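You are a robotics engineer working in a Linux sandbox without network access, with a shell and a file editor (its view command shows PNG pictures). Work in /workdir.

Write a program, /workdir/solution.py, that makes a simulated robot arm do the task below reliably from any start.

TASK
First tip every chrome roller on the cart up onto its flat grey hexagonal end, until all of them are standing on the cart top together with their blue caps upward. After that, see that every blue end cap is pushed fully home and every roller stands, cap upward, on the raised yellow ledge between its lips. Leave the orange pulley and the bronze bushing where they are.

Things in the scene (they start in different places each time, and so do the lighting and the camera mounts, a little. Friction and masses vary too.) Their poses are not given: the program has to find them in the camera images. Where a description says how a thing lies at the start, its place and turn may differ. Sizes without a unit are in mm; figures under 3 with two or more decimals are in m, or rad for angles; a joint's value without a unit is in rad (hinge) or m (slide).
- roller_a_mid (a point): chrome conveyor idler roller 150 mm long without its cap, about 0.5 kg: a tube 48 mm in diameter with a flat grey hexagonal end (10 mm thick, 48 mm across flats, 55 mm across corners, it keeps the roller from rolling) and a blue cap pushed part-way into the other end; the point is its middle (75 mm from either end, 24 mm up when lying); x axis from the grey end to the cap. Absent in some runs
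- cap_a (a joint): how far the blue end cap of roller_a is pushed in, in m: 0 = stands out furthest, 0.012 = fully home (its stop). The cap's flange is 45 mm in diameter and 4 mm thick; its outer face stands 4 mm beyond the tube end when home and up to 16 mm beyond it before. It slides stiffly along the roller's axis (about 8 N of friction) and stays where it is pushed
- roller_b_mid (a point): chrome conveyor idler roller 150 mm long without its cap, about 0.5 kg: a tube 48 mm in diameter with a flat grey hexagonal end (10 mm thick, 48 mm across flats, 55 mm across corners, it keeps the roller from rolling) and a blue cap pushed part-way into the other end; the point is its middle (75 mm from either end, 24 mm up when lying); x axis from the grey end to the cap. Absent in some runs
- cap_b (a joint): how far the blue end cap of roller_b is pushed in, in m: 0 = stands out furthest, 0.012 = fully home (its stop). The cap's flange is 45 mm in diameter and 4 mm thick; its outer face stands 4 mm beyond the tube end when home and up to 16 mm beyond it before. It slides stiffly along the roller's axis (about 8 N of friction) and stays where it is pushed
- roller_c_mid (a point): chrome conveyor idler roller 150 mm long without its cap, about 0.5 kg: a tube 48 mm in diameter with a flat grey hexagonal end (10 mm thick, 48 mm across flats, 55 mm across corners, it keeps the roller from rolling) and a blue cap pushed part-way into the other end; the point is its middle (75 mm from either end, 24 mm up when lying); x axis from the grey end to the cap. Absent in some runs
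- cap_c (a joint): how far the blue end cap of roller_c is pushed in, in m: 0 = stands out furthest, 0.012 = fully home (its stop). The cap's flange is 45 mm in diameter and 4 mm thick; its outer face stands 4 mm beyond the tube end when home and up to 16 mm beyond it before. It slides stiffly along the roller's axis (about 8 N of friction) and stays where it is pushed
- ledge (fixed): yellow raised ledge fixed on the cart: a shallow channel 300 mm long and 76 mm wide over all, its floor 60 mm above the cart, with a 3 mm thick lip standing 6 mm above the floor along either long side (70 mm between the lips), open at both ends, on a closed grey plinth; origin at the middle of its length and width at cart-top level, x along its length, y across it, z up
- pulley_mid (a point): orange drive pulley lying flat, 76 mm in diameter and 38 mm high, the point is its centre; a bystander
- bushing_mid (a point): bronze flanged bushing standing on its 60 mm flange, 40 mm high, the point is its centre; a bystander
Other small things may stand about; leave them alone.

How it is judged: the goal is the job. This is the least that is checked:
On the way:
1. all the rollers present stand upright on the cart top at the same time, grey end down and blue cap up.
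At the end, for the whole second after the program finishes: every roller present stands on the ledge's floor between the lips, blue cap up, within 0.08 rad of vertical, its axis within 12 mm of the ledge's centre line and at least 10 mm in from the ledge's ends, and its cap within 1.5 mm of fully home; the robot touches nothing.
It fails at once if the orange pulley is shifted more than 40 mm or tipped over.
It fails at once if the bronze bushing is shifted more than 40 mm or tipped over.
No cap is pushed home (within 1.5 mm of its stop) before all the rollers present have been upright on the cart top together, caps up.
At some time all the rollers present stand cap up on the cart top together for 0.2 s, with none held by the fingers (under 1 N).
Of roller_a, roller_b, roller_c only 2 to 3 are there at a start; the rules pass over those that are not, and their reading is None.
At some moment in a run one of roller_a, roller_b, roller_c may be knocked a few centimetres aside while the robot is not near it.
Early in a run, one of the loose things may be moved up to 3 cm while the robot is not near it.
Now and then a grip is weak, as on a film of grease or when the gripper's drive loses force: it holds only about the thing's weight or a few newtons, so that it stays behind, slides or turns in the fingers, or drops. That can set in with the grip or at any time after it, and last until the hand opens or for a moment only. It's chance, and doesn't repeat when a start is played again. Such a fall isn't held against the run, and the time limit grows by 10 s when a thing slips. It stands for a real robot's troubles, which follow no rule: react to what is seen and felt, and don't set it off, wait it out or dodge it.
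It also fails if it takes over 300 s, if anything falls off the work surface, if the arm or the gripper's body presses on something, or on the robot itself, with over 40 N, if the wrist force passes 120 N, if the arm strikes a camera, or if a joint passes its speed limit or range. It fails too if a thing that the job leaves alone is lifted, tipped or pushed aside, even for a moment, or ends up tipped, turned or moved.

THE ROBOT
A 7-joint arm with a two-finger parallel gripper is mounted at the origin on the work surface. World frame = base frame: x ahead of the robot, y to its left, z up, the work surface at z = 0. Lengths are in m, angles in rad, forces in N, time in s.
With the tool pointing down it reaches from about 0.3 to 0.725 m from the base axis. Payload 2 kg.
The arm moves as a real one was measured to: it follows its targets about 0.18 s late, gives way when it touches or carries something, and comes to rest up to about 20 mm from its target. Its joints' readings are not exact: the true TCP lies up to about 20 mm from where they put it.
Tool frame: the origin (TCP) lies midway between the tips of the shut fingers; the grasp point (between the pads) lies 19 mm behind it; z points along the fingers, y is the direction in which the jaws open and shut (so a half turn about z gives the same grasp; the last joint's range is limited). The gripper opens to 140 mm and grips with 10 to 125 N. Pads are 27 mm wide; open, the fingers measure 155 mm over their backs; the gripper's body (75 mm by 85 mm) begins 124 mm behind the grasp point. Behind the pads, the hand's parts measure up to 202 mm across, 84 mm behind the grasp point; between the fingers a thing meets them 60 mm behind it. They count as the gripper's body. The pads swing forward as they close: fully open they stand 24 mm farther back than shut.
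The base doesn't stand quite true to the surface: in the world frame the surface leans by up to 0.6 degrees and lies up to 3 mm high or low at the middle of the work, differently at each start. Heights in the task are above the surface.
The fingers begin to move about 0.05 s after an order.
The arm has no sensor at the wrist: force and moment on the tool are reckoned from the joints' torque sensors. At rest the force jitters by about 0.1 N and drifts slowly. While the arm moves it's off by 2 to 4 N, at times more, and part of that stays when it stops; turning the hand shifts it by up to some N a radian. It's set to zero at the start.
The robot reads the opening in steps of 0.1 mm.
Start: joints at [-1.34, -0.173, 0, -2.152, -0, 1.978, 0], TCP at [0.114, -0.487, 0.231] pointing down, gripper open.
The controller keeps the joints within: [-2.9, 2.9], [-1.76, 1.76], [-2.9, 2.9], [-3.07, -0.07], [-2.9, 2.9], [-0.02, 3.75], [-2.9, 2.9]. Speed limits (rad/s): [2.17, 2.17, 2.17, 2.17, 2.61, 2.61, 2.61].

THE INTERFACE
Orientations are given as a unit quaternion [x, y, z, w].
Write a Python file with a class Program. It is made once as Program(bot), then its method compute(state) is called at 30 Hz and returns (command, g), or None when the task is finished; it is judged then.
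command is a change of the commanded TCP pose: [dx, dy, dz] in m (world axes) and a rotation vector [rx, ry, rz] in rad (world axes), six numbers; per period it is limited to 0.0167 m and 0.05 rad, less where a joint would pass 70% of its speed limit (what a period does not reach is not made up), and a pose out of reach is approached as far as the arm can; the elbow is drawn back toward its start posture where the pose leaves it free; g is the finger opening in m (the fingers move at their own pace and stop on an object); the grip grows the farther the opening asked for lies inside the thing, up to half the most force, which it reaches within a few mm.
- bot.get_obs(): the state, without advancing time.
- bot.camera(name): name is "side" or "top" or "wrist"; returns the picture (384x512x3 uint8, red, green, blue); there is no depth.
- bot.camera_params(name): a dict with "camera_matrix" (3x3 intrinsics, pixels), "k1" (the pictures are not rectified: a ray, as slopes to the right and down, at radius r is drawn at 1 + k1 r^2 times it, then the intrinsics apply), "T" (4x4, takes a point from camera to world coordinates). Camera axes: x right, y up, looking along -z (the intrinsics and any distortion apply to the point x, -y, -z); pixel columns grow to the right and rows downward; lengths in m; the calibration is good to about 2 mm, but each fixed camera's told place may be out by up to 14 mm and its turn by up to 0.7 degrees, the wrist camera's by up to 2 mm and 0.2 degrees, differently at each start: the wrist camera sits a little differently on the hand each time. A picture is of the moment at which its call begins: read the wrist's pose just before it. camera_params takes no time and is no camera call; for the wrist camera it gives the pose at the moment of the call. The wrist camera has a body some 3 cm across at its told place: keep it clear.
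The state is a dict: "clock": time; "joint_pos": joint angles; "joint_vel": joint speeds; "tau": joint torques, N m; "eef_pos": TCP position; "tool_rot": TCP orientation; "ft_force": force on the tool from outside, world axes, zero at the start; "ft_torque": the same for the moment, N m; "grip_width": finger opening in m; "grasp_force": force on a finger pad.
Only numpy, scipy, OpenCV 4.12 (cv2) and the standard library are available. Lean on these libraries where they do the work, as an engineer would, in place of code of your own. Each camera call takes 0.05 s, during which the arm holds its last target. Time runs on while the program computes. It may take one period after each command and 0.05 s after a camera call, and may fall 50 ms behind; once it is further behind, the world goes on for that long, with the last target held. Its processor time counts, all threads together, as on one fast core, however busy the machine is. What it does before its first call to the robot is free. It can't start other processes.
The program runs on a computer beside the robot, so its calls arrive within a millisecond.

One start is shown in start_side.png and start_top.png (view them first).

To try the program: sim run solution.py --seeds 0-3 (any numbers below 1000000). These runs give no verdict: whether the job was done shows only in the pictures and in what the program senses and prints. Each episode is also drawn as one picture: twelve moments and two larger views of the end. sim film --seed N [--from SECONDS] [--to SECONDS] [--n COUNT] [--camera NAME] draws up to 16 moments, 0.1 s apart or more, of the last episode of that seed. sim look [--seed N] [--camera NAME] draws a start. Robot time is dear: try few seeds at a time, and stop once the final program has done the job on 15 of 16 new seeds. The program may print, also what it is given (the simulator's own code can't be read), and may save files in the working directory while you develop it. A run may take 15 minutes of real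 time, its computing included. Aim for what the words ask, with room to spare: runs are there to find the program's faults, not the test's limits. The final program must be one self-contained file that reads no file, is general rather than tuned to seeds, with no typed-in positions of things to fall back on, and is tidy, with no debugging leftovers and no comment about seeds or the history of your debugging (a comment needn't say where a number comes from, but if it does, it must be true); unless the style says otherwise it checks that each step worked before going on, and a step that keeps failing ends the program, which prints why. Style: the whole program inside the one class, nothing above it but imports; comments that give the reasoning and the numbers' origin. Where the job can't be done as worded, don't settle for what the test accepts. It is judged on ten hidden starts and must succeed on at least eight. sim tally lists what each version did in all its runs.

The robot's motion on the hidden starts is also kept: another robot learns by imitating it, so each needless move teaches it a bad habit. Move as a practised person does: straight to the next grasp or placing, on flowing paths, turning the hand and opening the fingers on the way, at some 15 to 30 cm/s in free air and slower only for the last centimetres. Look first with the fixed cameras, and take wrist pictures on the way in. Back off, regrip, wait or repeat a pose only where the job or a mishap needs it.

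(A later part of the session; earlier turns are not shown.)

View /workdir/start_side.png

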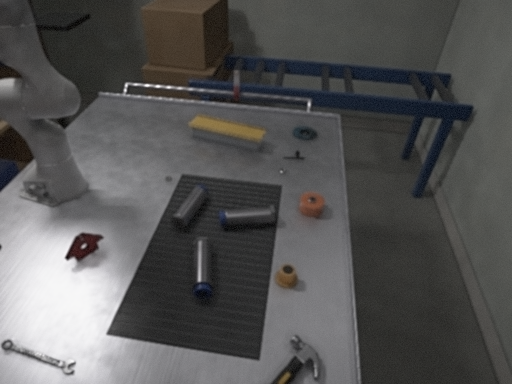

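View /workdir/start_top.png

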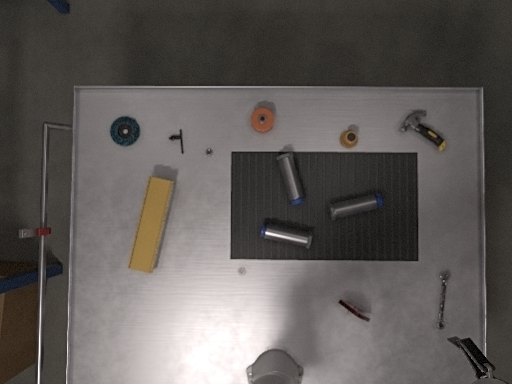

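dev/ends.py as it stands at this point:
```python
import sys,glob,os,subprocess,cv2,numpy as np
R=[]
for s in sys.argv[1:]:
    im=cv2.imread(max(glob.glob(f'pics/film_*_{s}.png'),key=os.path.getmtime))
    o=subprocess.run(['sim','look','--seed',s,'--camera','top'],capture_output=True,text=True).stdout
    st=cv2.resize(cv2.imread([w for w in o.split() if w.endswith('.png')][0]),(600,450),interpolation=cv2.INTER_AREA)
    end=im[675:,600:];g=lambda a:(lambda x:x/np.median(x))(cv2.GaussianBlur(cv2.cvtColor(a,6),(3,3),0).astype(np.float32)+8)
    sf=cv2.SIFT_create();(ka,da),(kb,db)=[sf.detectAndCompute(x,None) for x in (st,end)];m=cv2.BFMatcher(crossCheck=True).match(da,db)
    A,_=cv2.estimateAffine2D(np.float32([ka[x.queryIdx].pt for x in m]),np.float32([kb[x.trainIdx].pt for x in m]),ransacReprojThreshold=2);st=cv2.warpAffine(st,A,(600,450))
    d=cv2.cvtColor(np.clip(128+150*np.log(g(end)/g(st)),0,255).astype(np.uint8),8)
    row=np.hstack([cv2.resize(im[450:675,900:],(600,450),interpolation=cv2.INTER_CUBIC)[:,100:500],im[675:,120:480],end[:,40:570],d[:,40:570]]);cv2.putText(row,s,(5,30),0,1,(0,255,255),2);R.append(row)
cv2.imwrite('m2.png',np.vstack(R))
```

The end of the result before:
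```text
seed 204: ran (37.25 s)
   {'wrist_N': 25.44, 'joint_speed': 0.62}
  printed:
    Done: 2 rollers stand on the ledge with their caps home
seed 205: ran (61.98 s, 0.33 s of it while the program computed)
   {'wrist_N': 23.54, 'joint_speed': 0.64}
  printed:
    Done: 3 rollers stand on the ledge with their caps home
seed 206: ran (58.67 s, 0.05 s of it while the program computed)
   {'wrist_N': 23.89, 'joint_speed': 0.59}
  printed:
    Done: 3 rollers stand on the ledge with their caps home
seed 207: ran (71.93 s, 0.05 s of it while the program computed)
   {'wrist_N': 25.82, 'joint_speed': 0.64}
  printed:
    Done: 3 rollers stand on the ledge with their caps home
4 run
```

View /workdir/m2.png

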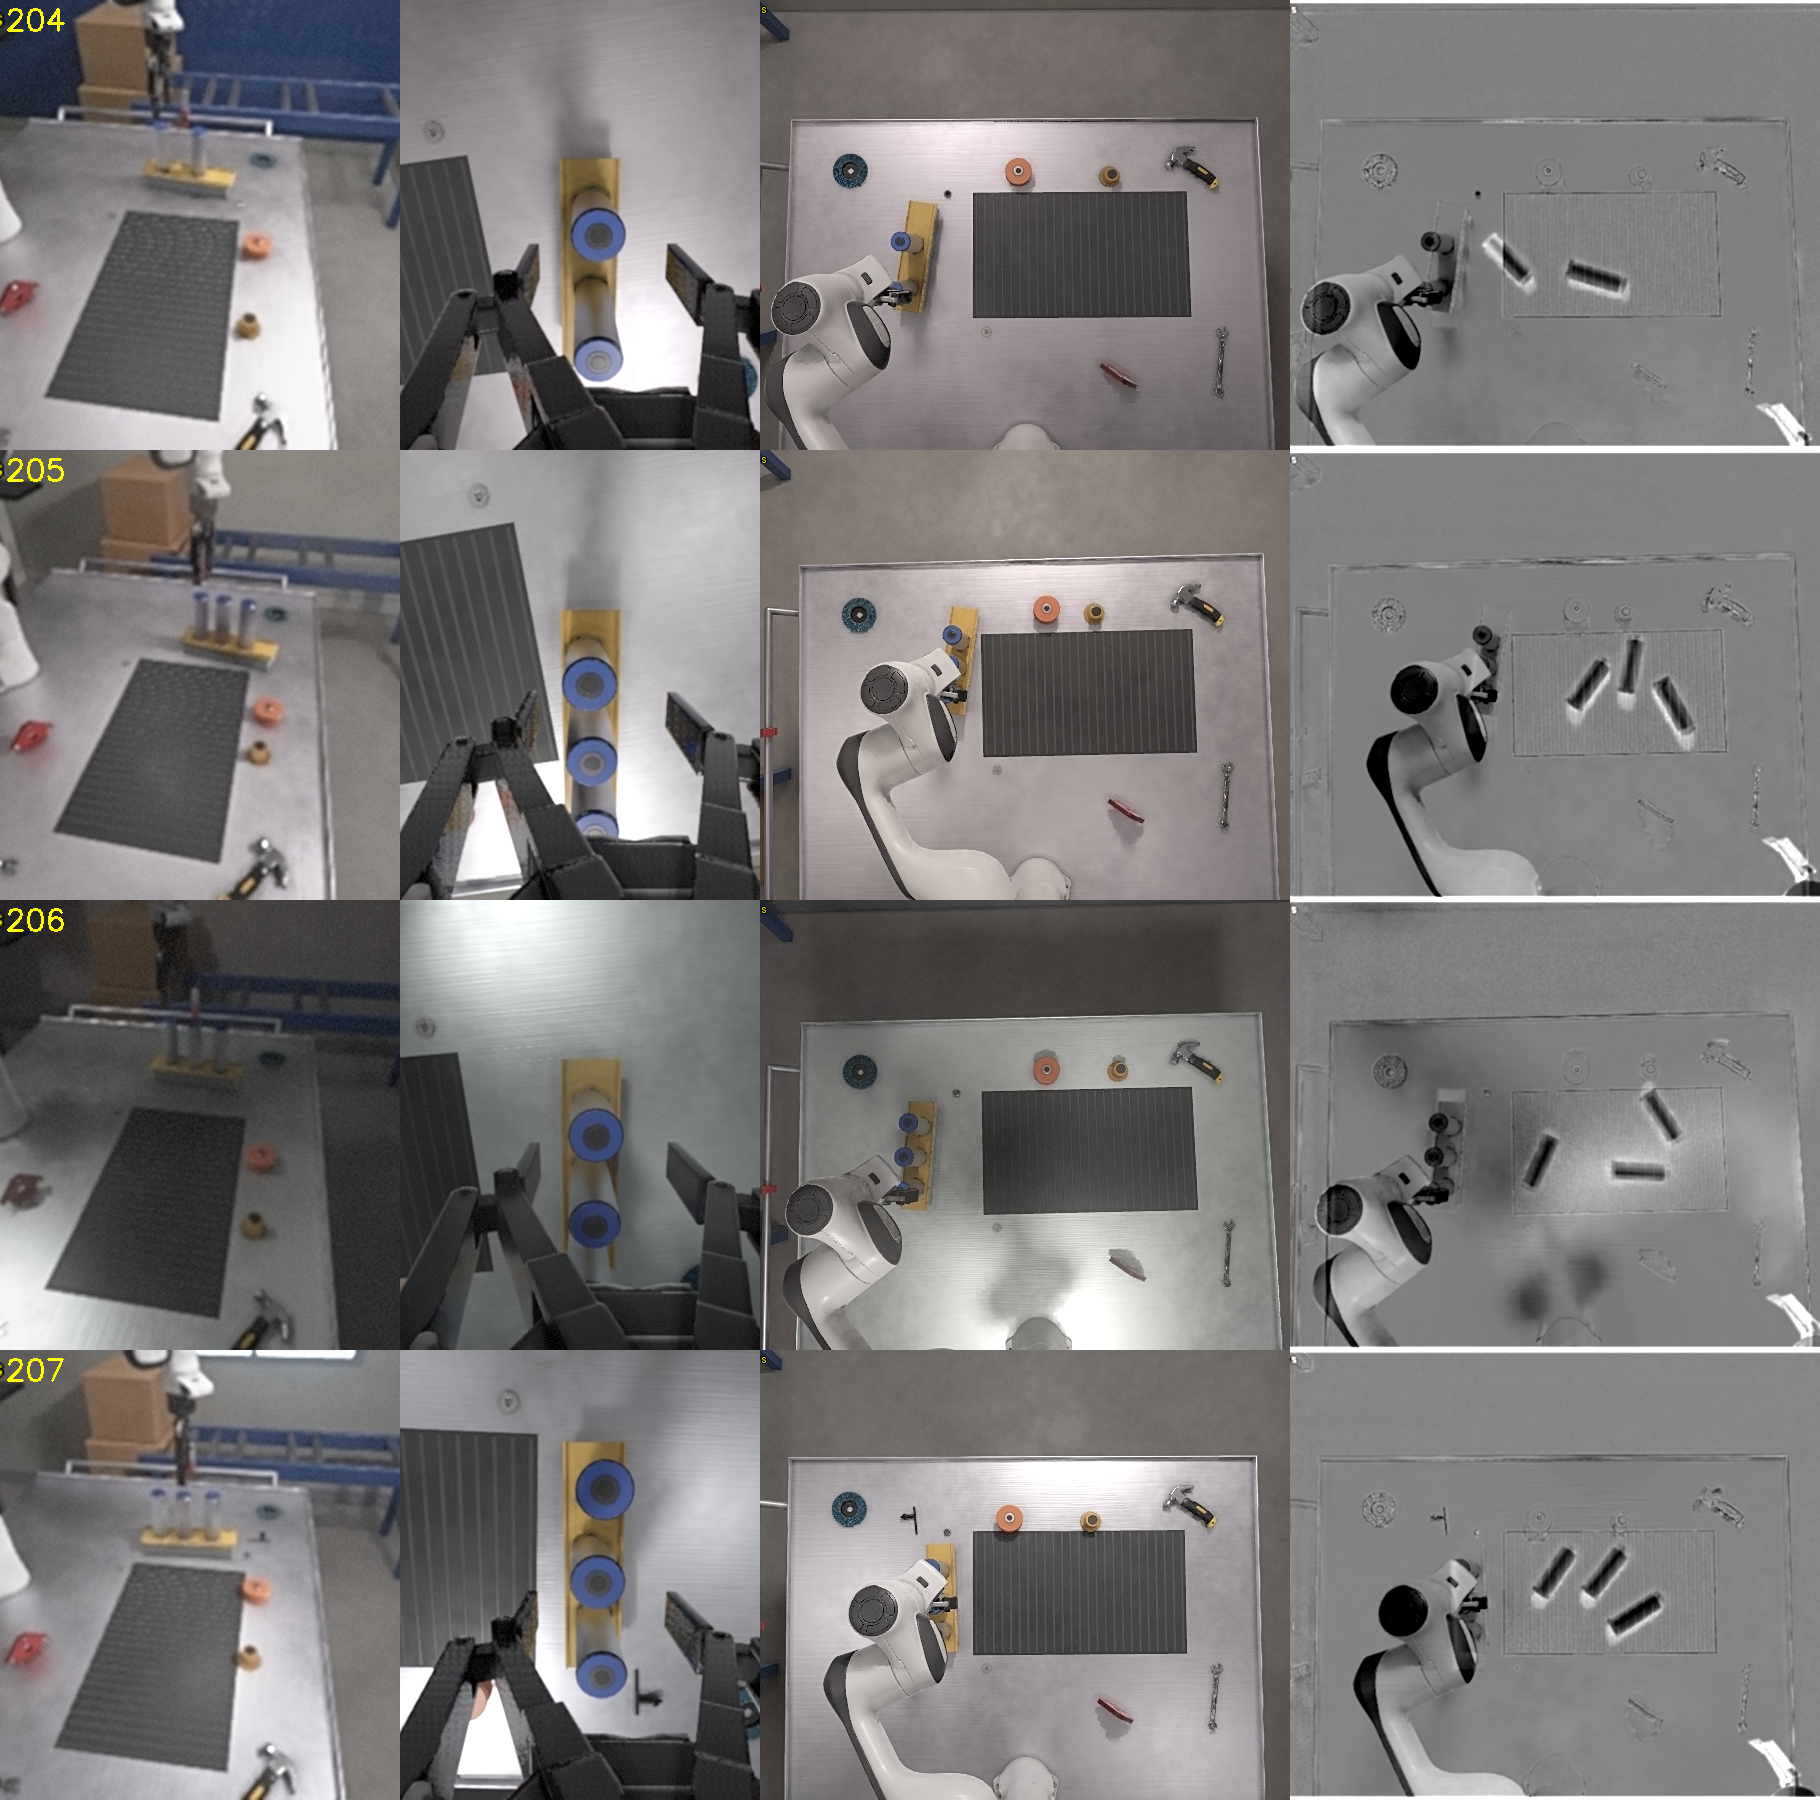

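```bash
cd /workdir && cp $(sim film --seed 207 --from 42 --to 72 --n 12 --camera top | grep -o '/.*png') m.png; sim run solution.py --seeds 208-211 | sed 's/peaks (.*limit)://' | grep -v drawn; python3 dev/ends.py 208 209 210 211
```

View /workdir/m.png

View /workdir/m2.png

```text
seed 208: ran (67.74 s, 0.17 s of it while the program computed)
   {'wrist_N': 25.72, 'joint_speed': 0.63}
  printed:
    4.1 s: the roller slipped out of the fingers; trying again
    Done: 3 rollers stand on the ledge with their caps home
seed 209: ran (42.54 s, 0.06 s of it while the program computed)
   {'wrist_N': 23.38, 'joint_speed': 0.65}
  printed:
    Done: 2 rollers stand on the ledge with their caps home
seed 210: ran (92.54 s, 0.53 s of it while the program computed)
   {'wrist_N': 23.87, 'joint_speed': 0.66}
  printed:
    65.0 s: the roller slipped out of the fingers; trying again
    Done: 3 rollers stand on the ledge with their caps home
seed 211: ran (62.09 s, 0.14 s of it while the program computed)
   {'wrist_N': 25.44, 'joint_speed': 0.64}
  printed:
    Done: 3 rollers stand on the ledge with their caps home
4 run
```

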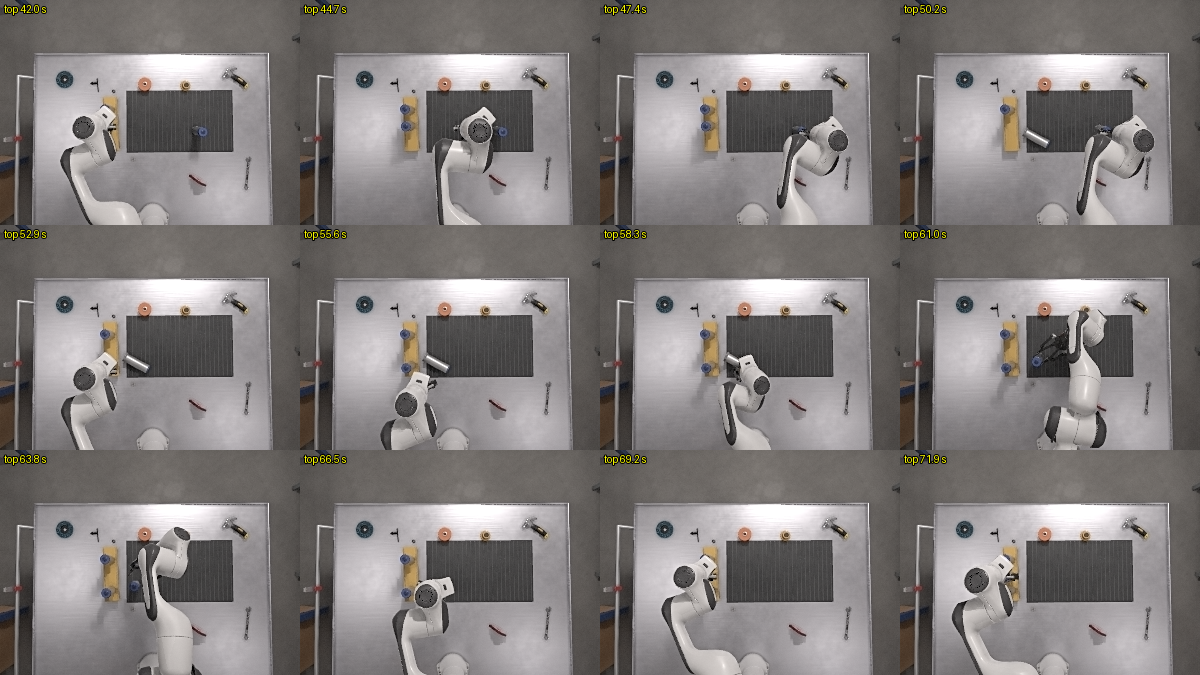

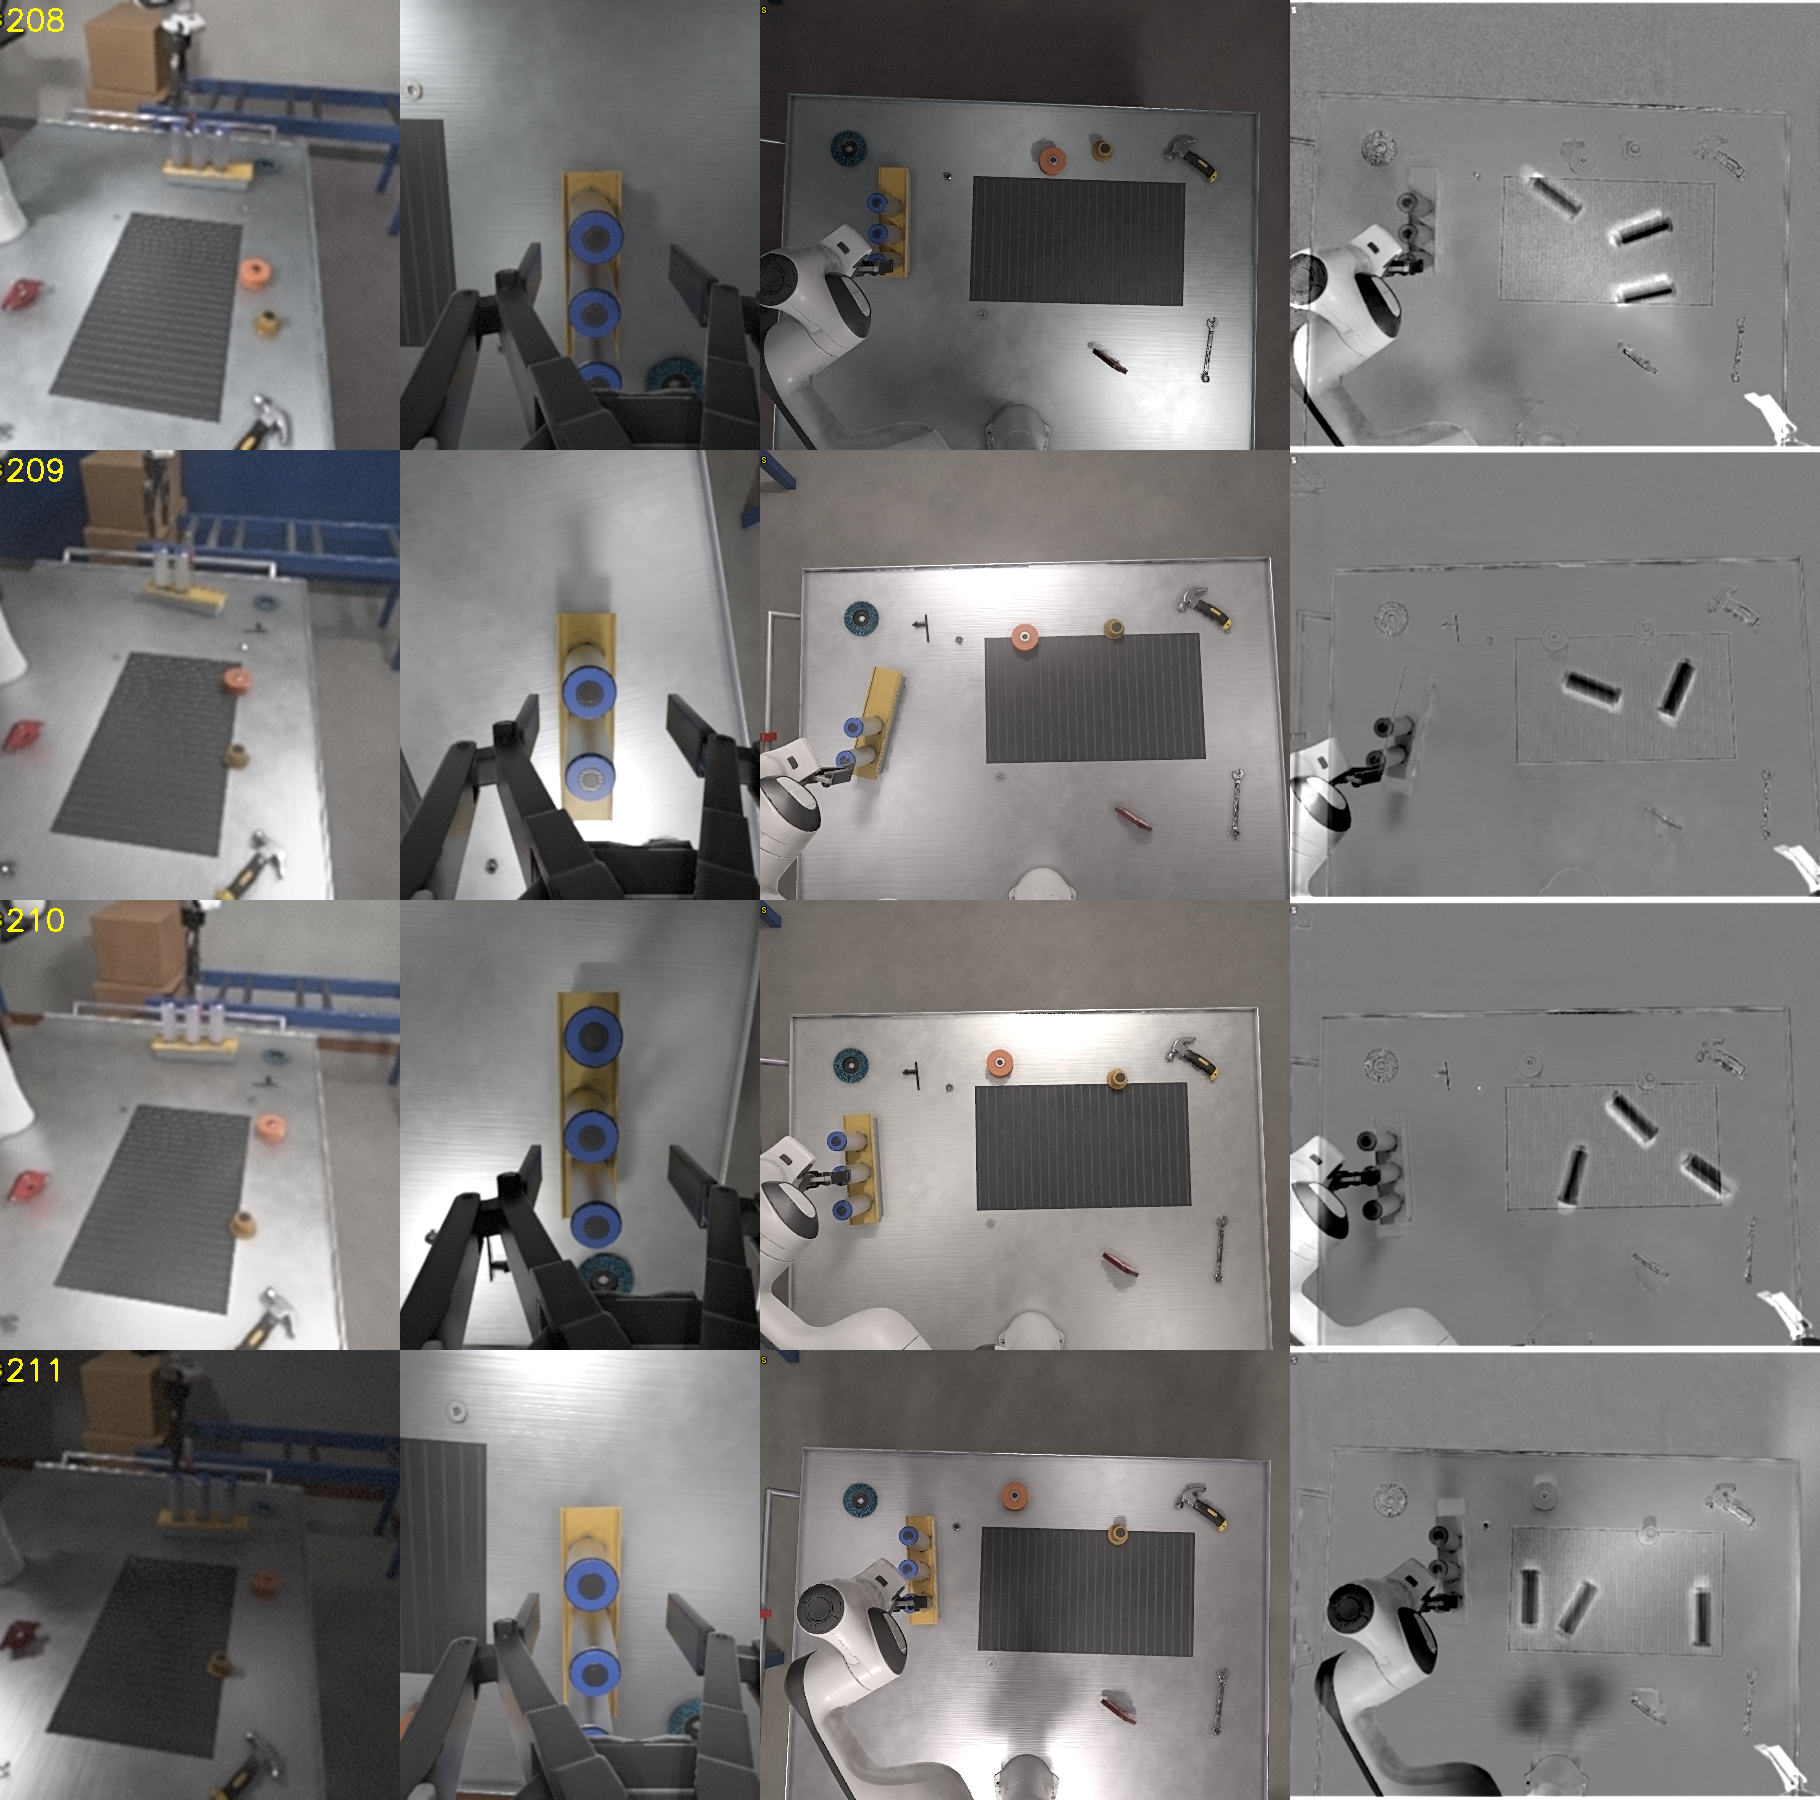

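```bash
cd /workdir && cp $(sim film --seed 210 --from 46 --to 79 --n 12 --camera top | grep -o '/.*png') m.png; sim run solution.py --seeds 212-215 | sed 's/peaks (.*limit)://' | grep -v drawn; python3 dev/ends.py 212 213 214 215
```

View /workdir/m.png

View /workdir/m2.png

```text
seed 212: ran (70.61 s, 0.34 s of it while the program computed)
   {'wrist_N': 24.86, 'joint_speed': 0.63}
  printed:
    18.5 s: the rollers have not all been seen standing together; trying again
    22.9 s: the fingers did not close on the tube; trying again
    26.1 s: the fingers did not close on the tube; trying again
    Done: 3 rollers stand on the ledge with their caps home
seed 213: ran (39.73 s)
   {'wrist_N': 25.06, 'joint_speed': 0.64}
  printed:
    Done: 2 rollers stand on the ledge with their caps home
seed 214: ran (48.58 s, 0.14 s of it while the program computed)
   {'wrist_N': 25.47, 'joint_speed': 0.62}
  printed:
    5.4 s: the roller slipped out of the fingers; trying again
    Done: 2 rollers stand on the ledge with their caps home
seed 215: ran (41.98 s, 0.19 s of it while the program computed)
   {'wrist_N': 24.86, 'joint_speed': 0.64}
  printed:
    Done: 2 rollers stand on the ledge with their caps home
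4 run
```

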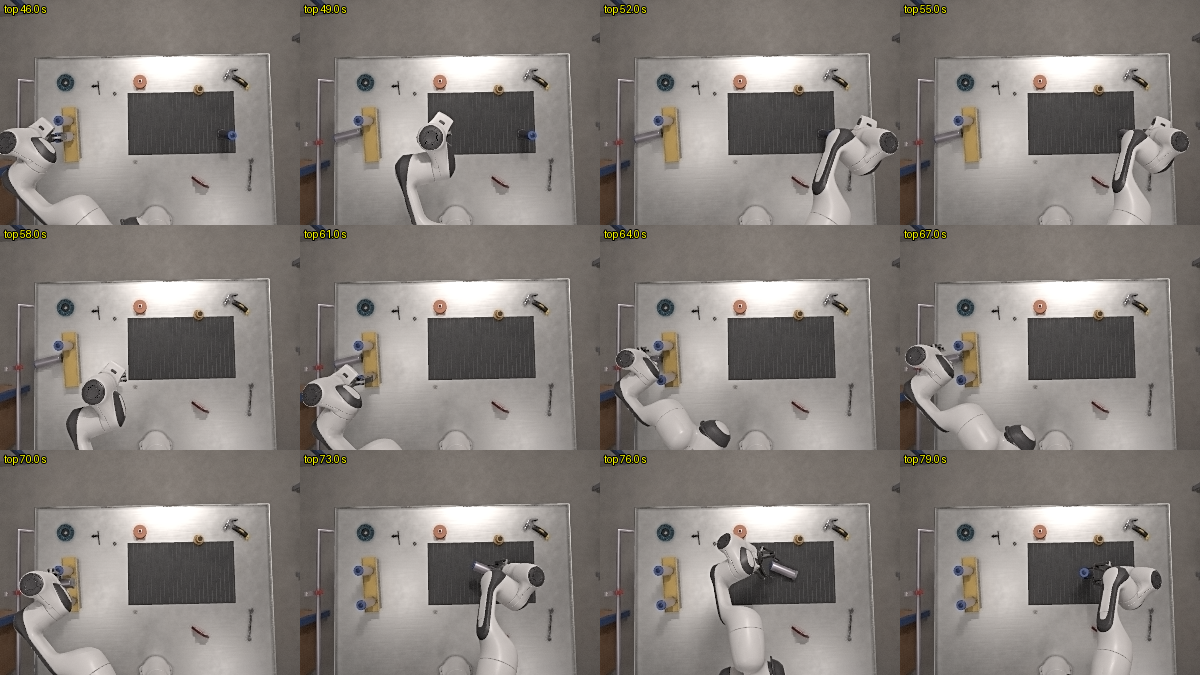

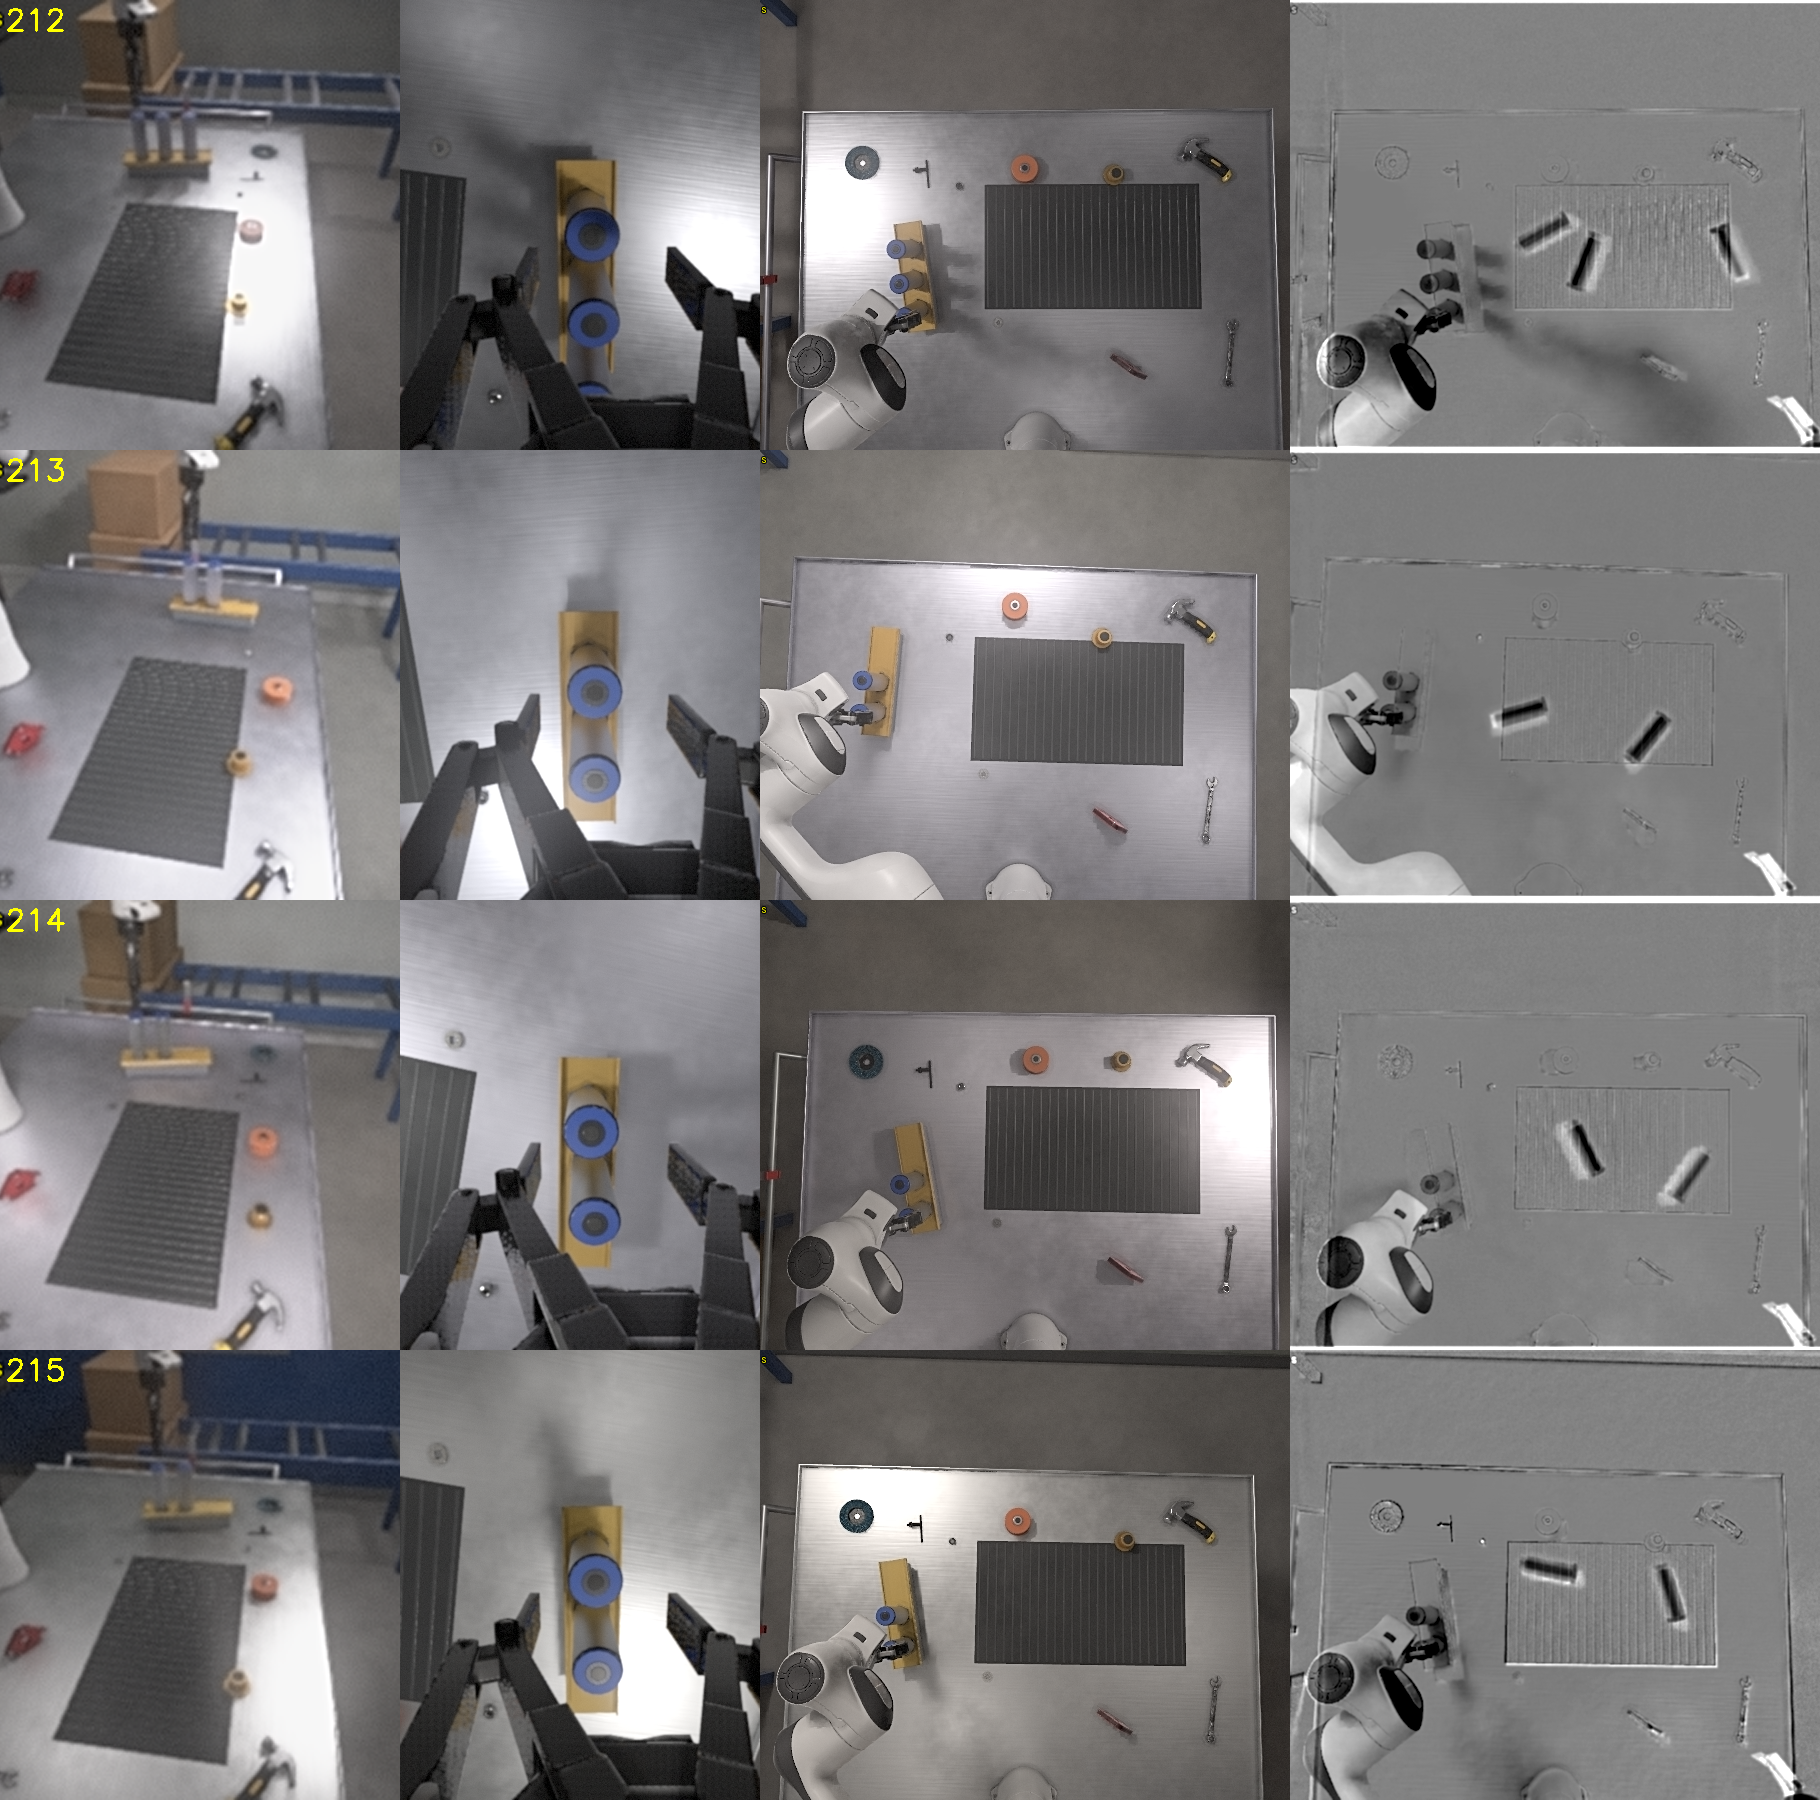

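```bash
cd /workdir && cp $(sim film --seed 210 --from 46.2 --to 49 --n 12 --camera side | grep -o '/.*png') m.png; cp $(sim film --seed 212 --from 0 --to 37.5 --n 16 --camera side | grep -o '/.*png') m2.png;  cp $(sim film --seed 212 --from 0 --to 37.5 --n 16 --camera wrist | grep -o '/.*png') m3.png
```

View /workdir/m.png

View /workdir/m2.png

View /workdir/m3.png

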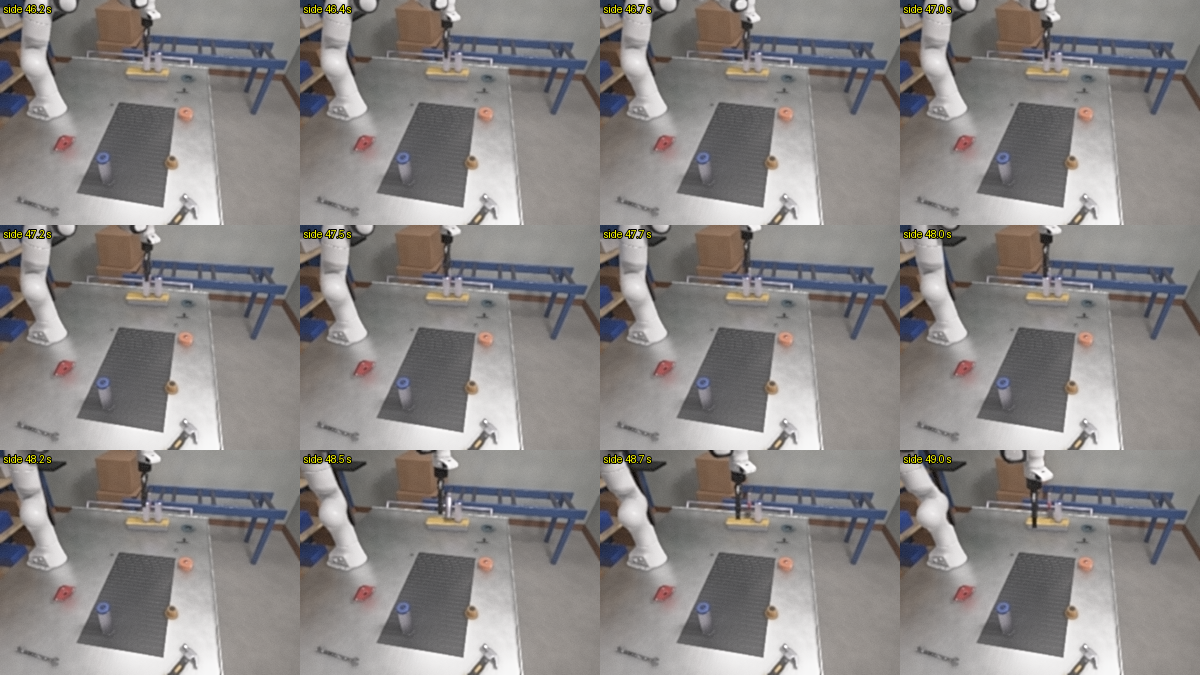

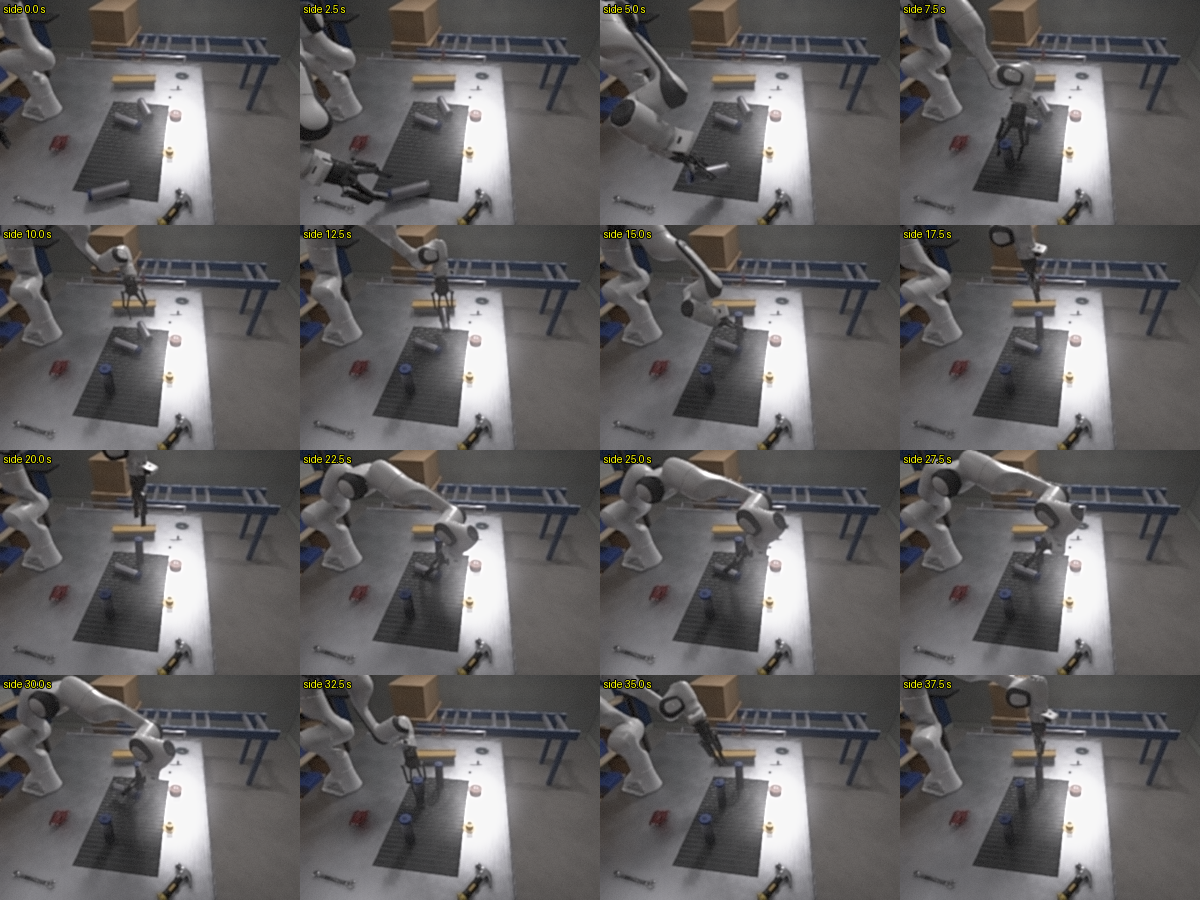

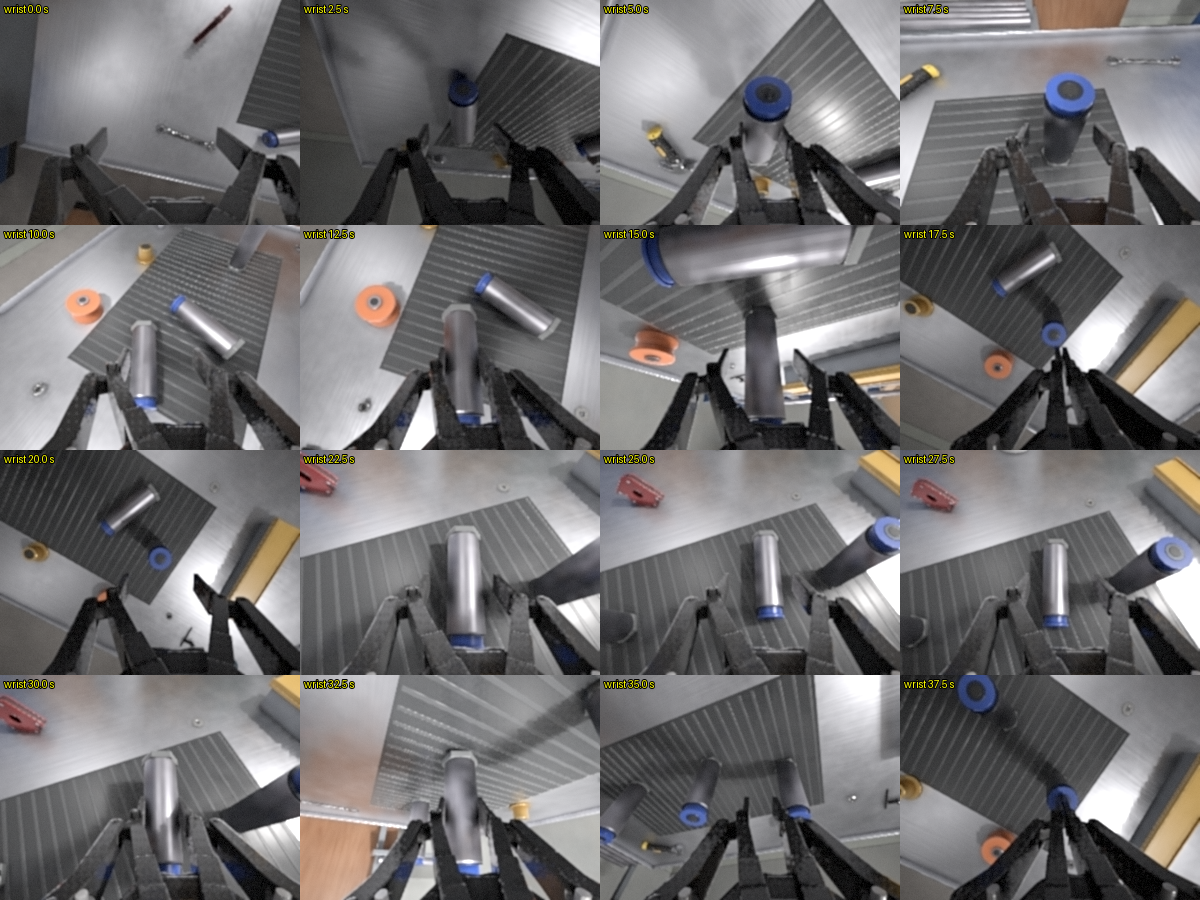

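```bash
cd /workdir && md5sum solution.py && sim tally | tail -25; grep -n -i -E "seed|debug|open\(|pickle" solution.py; head -14 solution.py
```

```text
09f23a96030f3fae6104bfdc95b17556  solution.py
versions 1-17: 42 runs
version 18, dev/dbg.py: 4 runs, on seeds 17-20; peak wrist force 25 N, highest fall 0 mm, largest shift of a thing to be left alone 0 mm
version 19, dev/dbg.py: 1 runs, on seeds 19; peak wrist force 23 N, highest fall 0 mm, largest shift of a thing to be left alone 0 mm
version 20, dev/dbg.py: 3 runs, on seeds 21-23; peak wrist force 24 N, highest fall 0 mm, largest shift of a thing to be left alone 0 mm
version 21, dev/dbg.py: 4 runs, on seeds 24-27; peak wrist force 25 N, highest fall 0 mm, largest shift of a thing to be left alone 0 mm
version 22, dev/dbg.py: 5 runs, on seeds 27-31; peak wrist force 26 N, highest fall 0 mm, largest shift of a thing to be left alone 0 mm
version 23, dev/dbg.py: 2 runs, on seeds 28-29; peak wrist force 25 N, highest fall 0 mm, largest shift of a thing to be left alone 0 mm
version 24, dev/dbg.py: 4 runs, on seeds 32-35; peak wrist force 27 N, highest fall 0 mm, largest shift of a thing to be left alone 0 mm
version 25, dev/dbg.py: 3 runs, on seeds 33-35; peak wrist force 27 N, highest fall 86 mm, largest shift of a thing to be left alone 34 mm
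version 26, solution.py: 4 runs, on seeds 100-103; peak wrist force 27 N, highest fall 0 mm, largest shift of a thing to be left alone 11 mm
version 27, dev/dbg.py: 1 runs, on seeds 102; peak wrist force 27 N, highest fall 0 mm, largest shift of a thing to be left alone 0 mm
version 28, dev/dbg.py: 4 runs, on seeds 100-103; peak wrist force 25 N, highest fall 0 mm, largest shift of a thing to be left alone 0 mm
version 29, solution.py as it stands: 16 runs, on seeds 200-215; peak wrist force 26 N, highest fall 35 mm, largest shift of a thing to be left alone 0 mm
import itertools
from collections import deque
from types import SimpleNamespace

import cv2
import numpy as np
from scipy.ndimage import maximum_filter1d
from scipy.optimize import least_squares, linear_sum_assignment
from scipy.spatial import KDTree
from scipy.spatial.transform import Rotation


class Program:
    """Stand the rollers up, press their caps home and put them on the ledge.
```

```bash
cd /workdir && sed "s/im=cv2.imread(max(glob.*/n,s=s.split('_');im=cv2.imread(f'pics\/film_{n}_{s}.png')/; s/row=np.hstack(\[.*,d\[:,40:570\]\]);/row=d.copy();/; s/np.vstack(R)/np.vstack([np.hstack(R[:3]),np.hstack(R[3:6])])/" dev/ends.py > dev/ends2.py; python3 dev/ends2.py 68_33 68_35 72_100 72_101 72_102 72_103
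```

View /workdir/m2.png

View /workdir/pics/film_72_102.png

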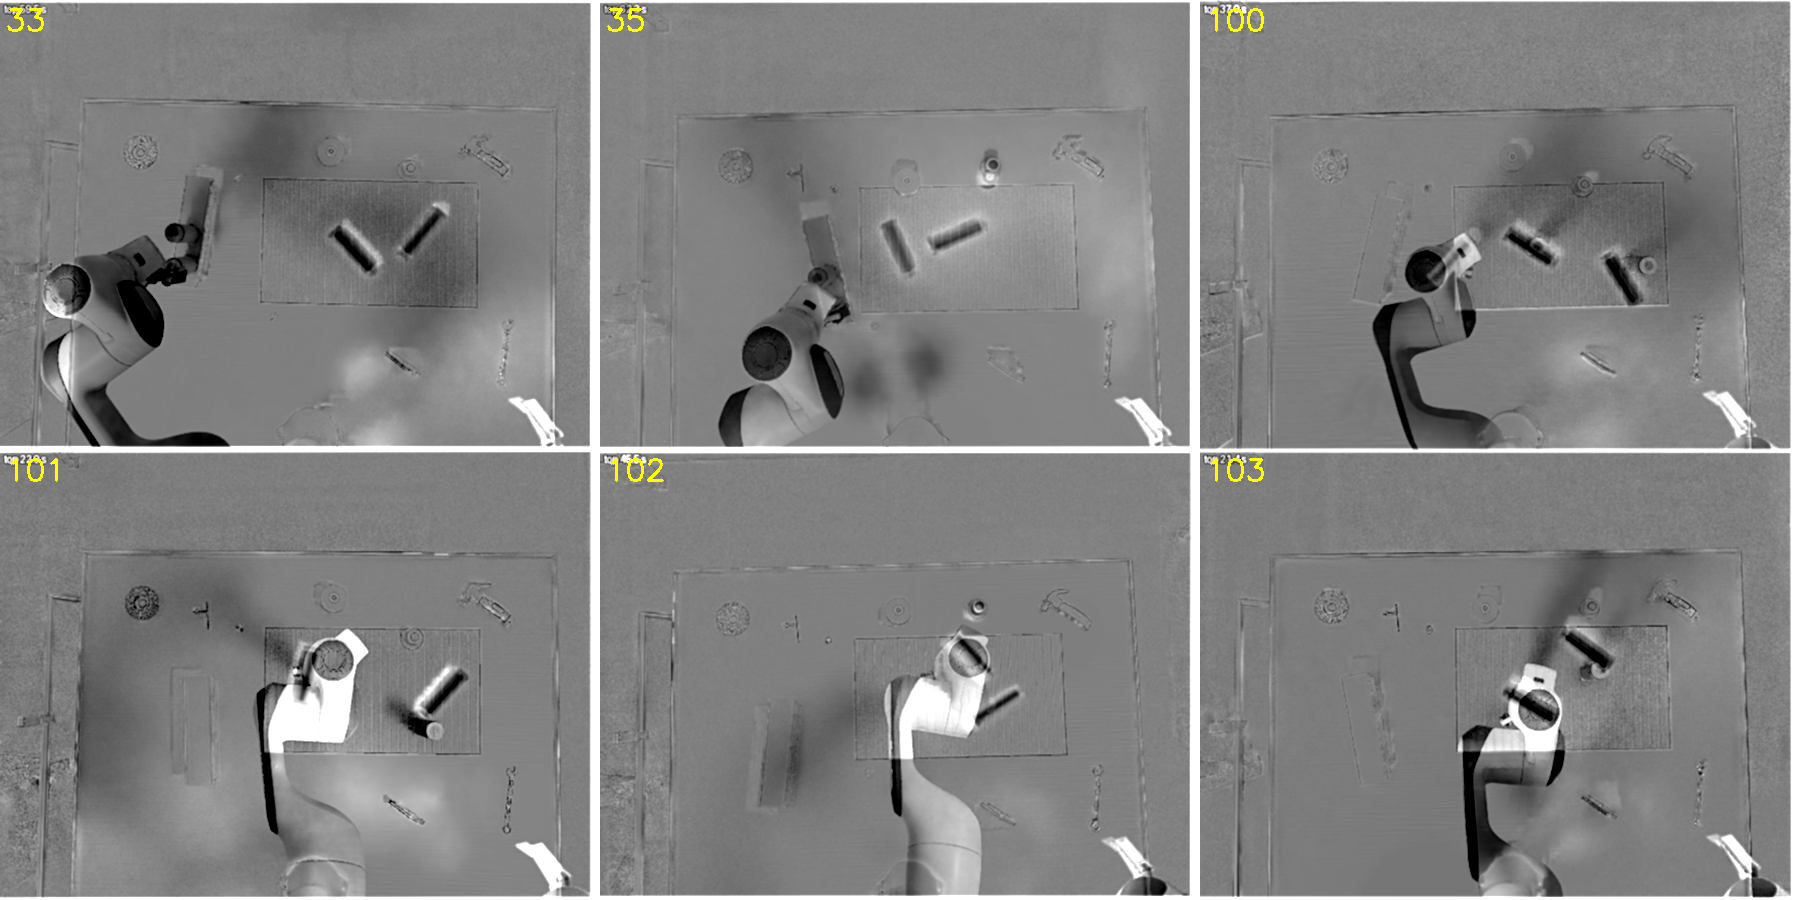

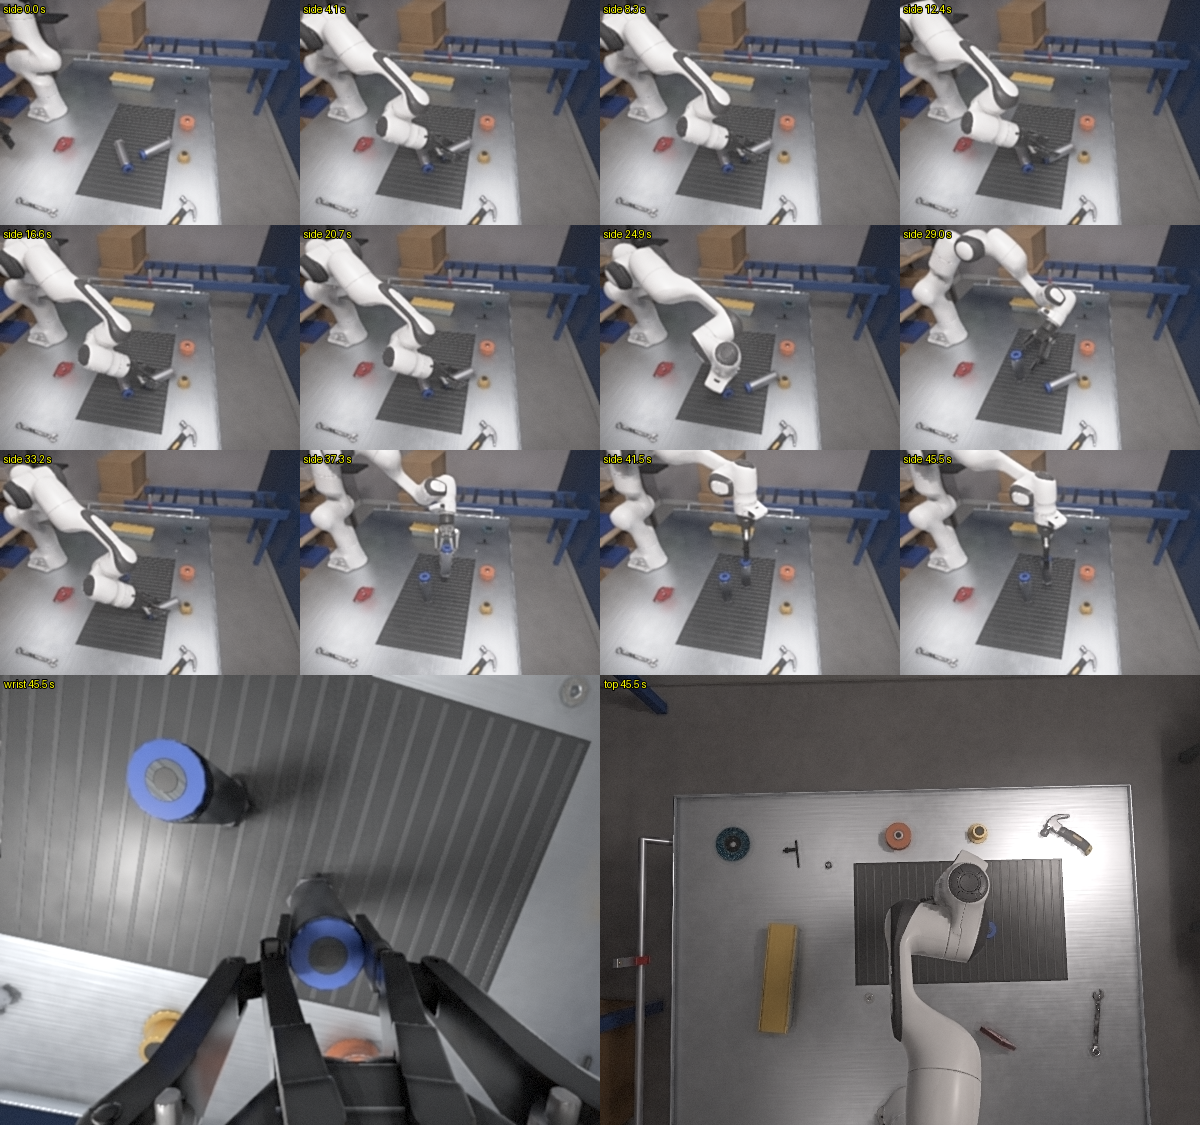

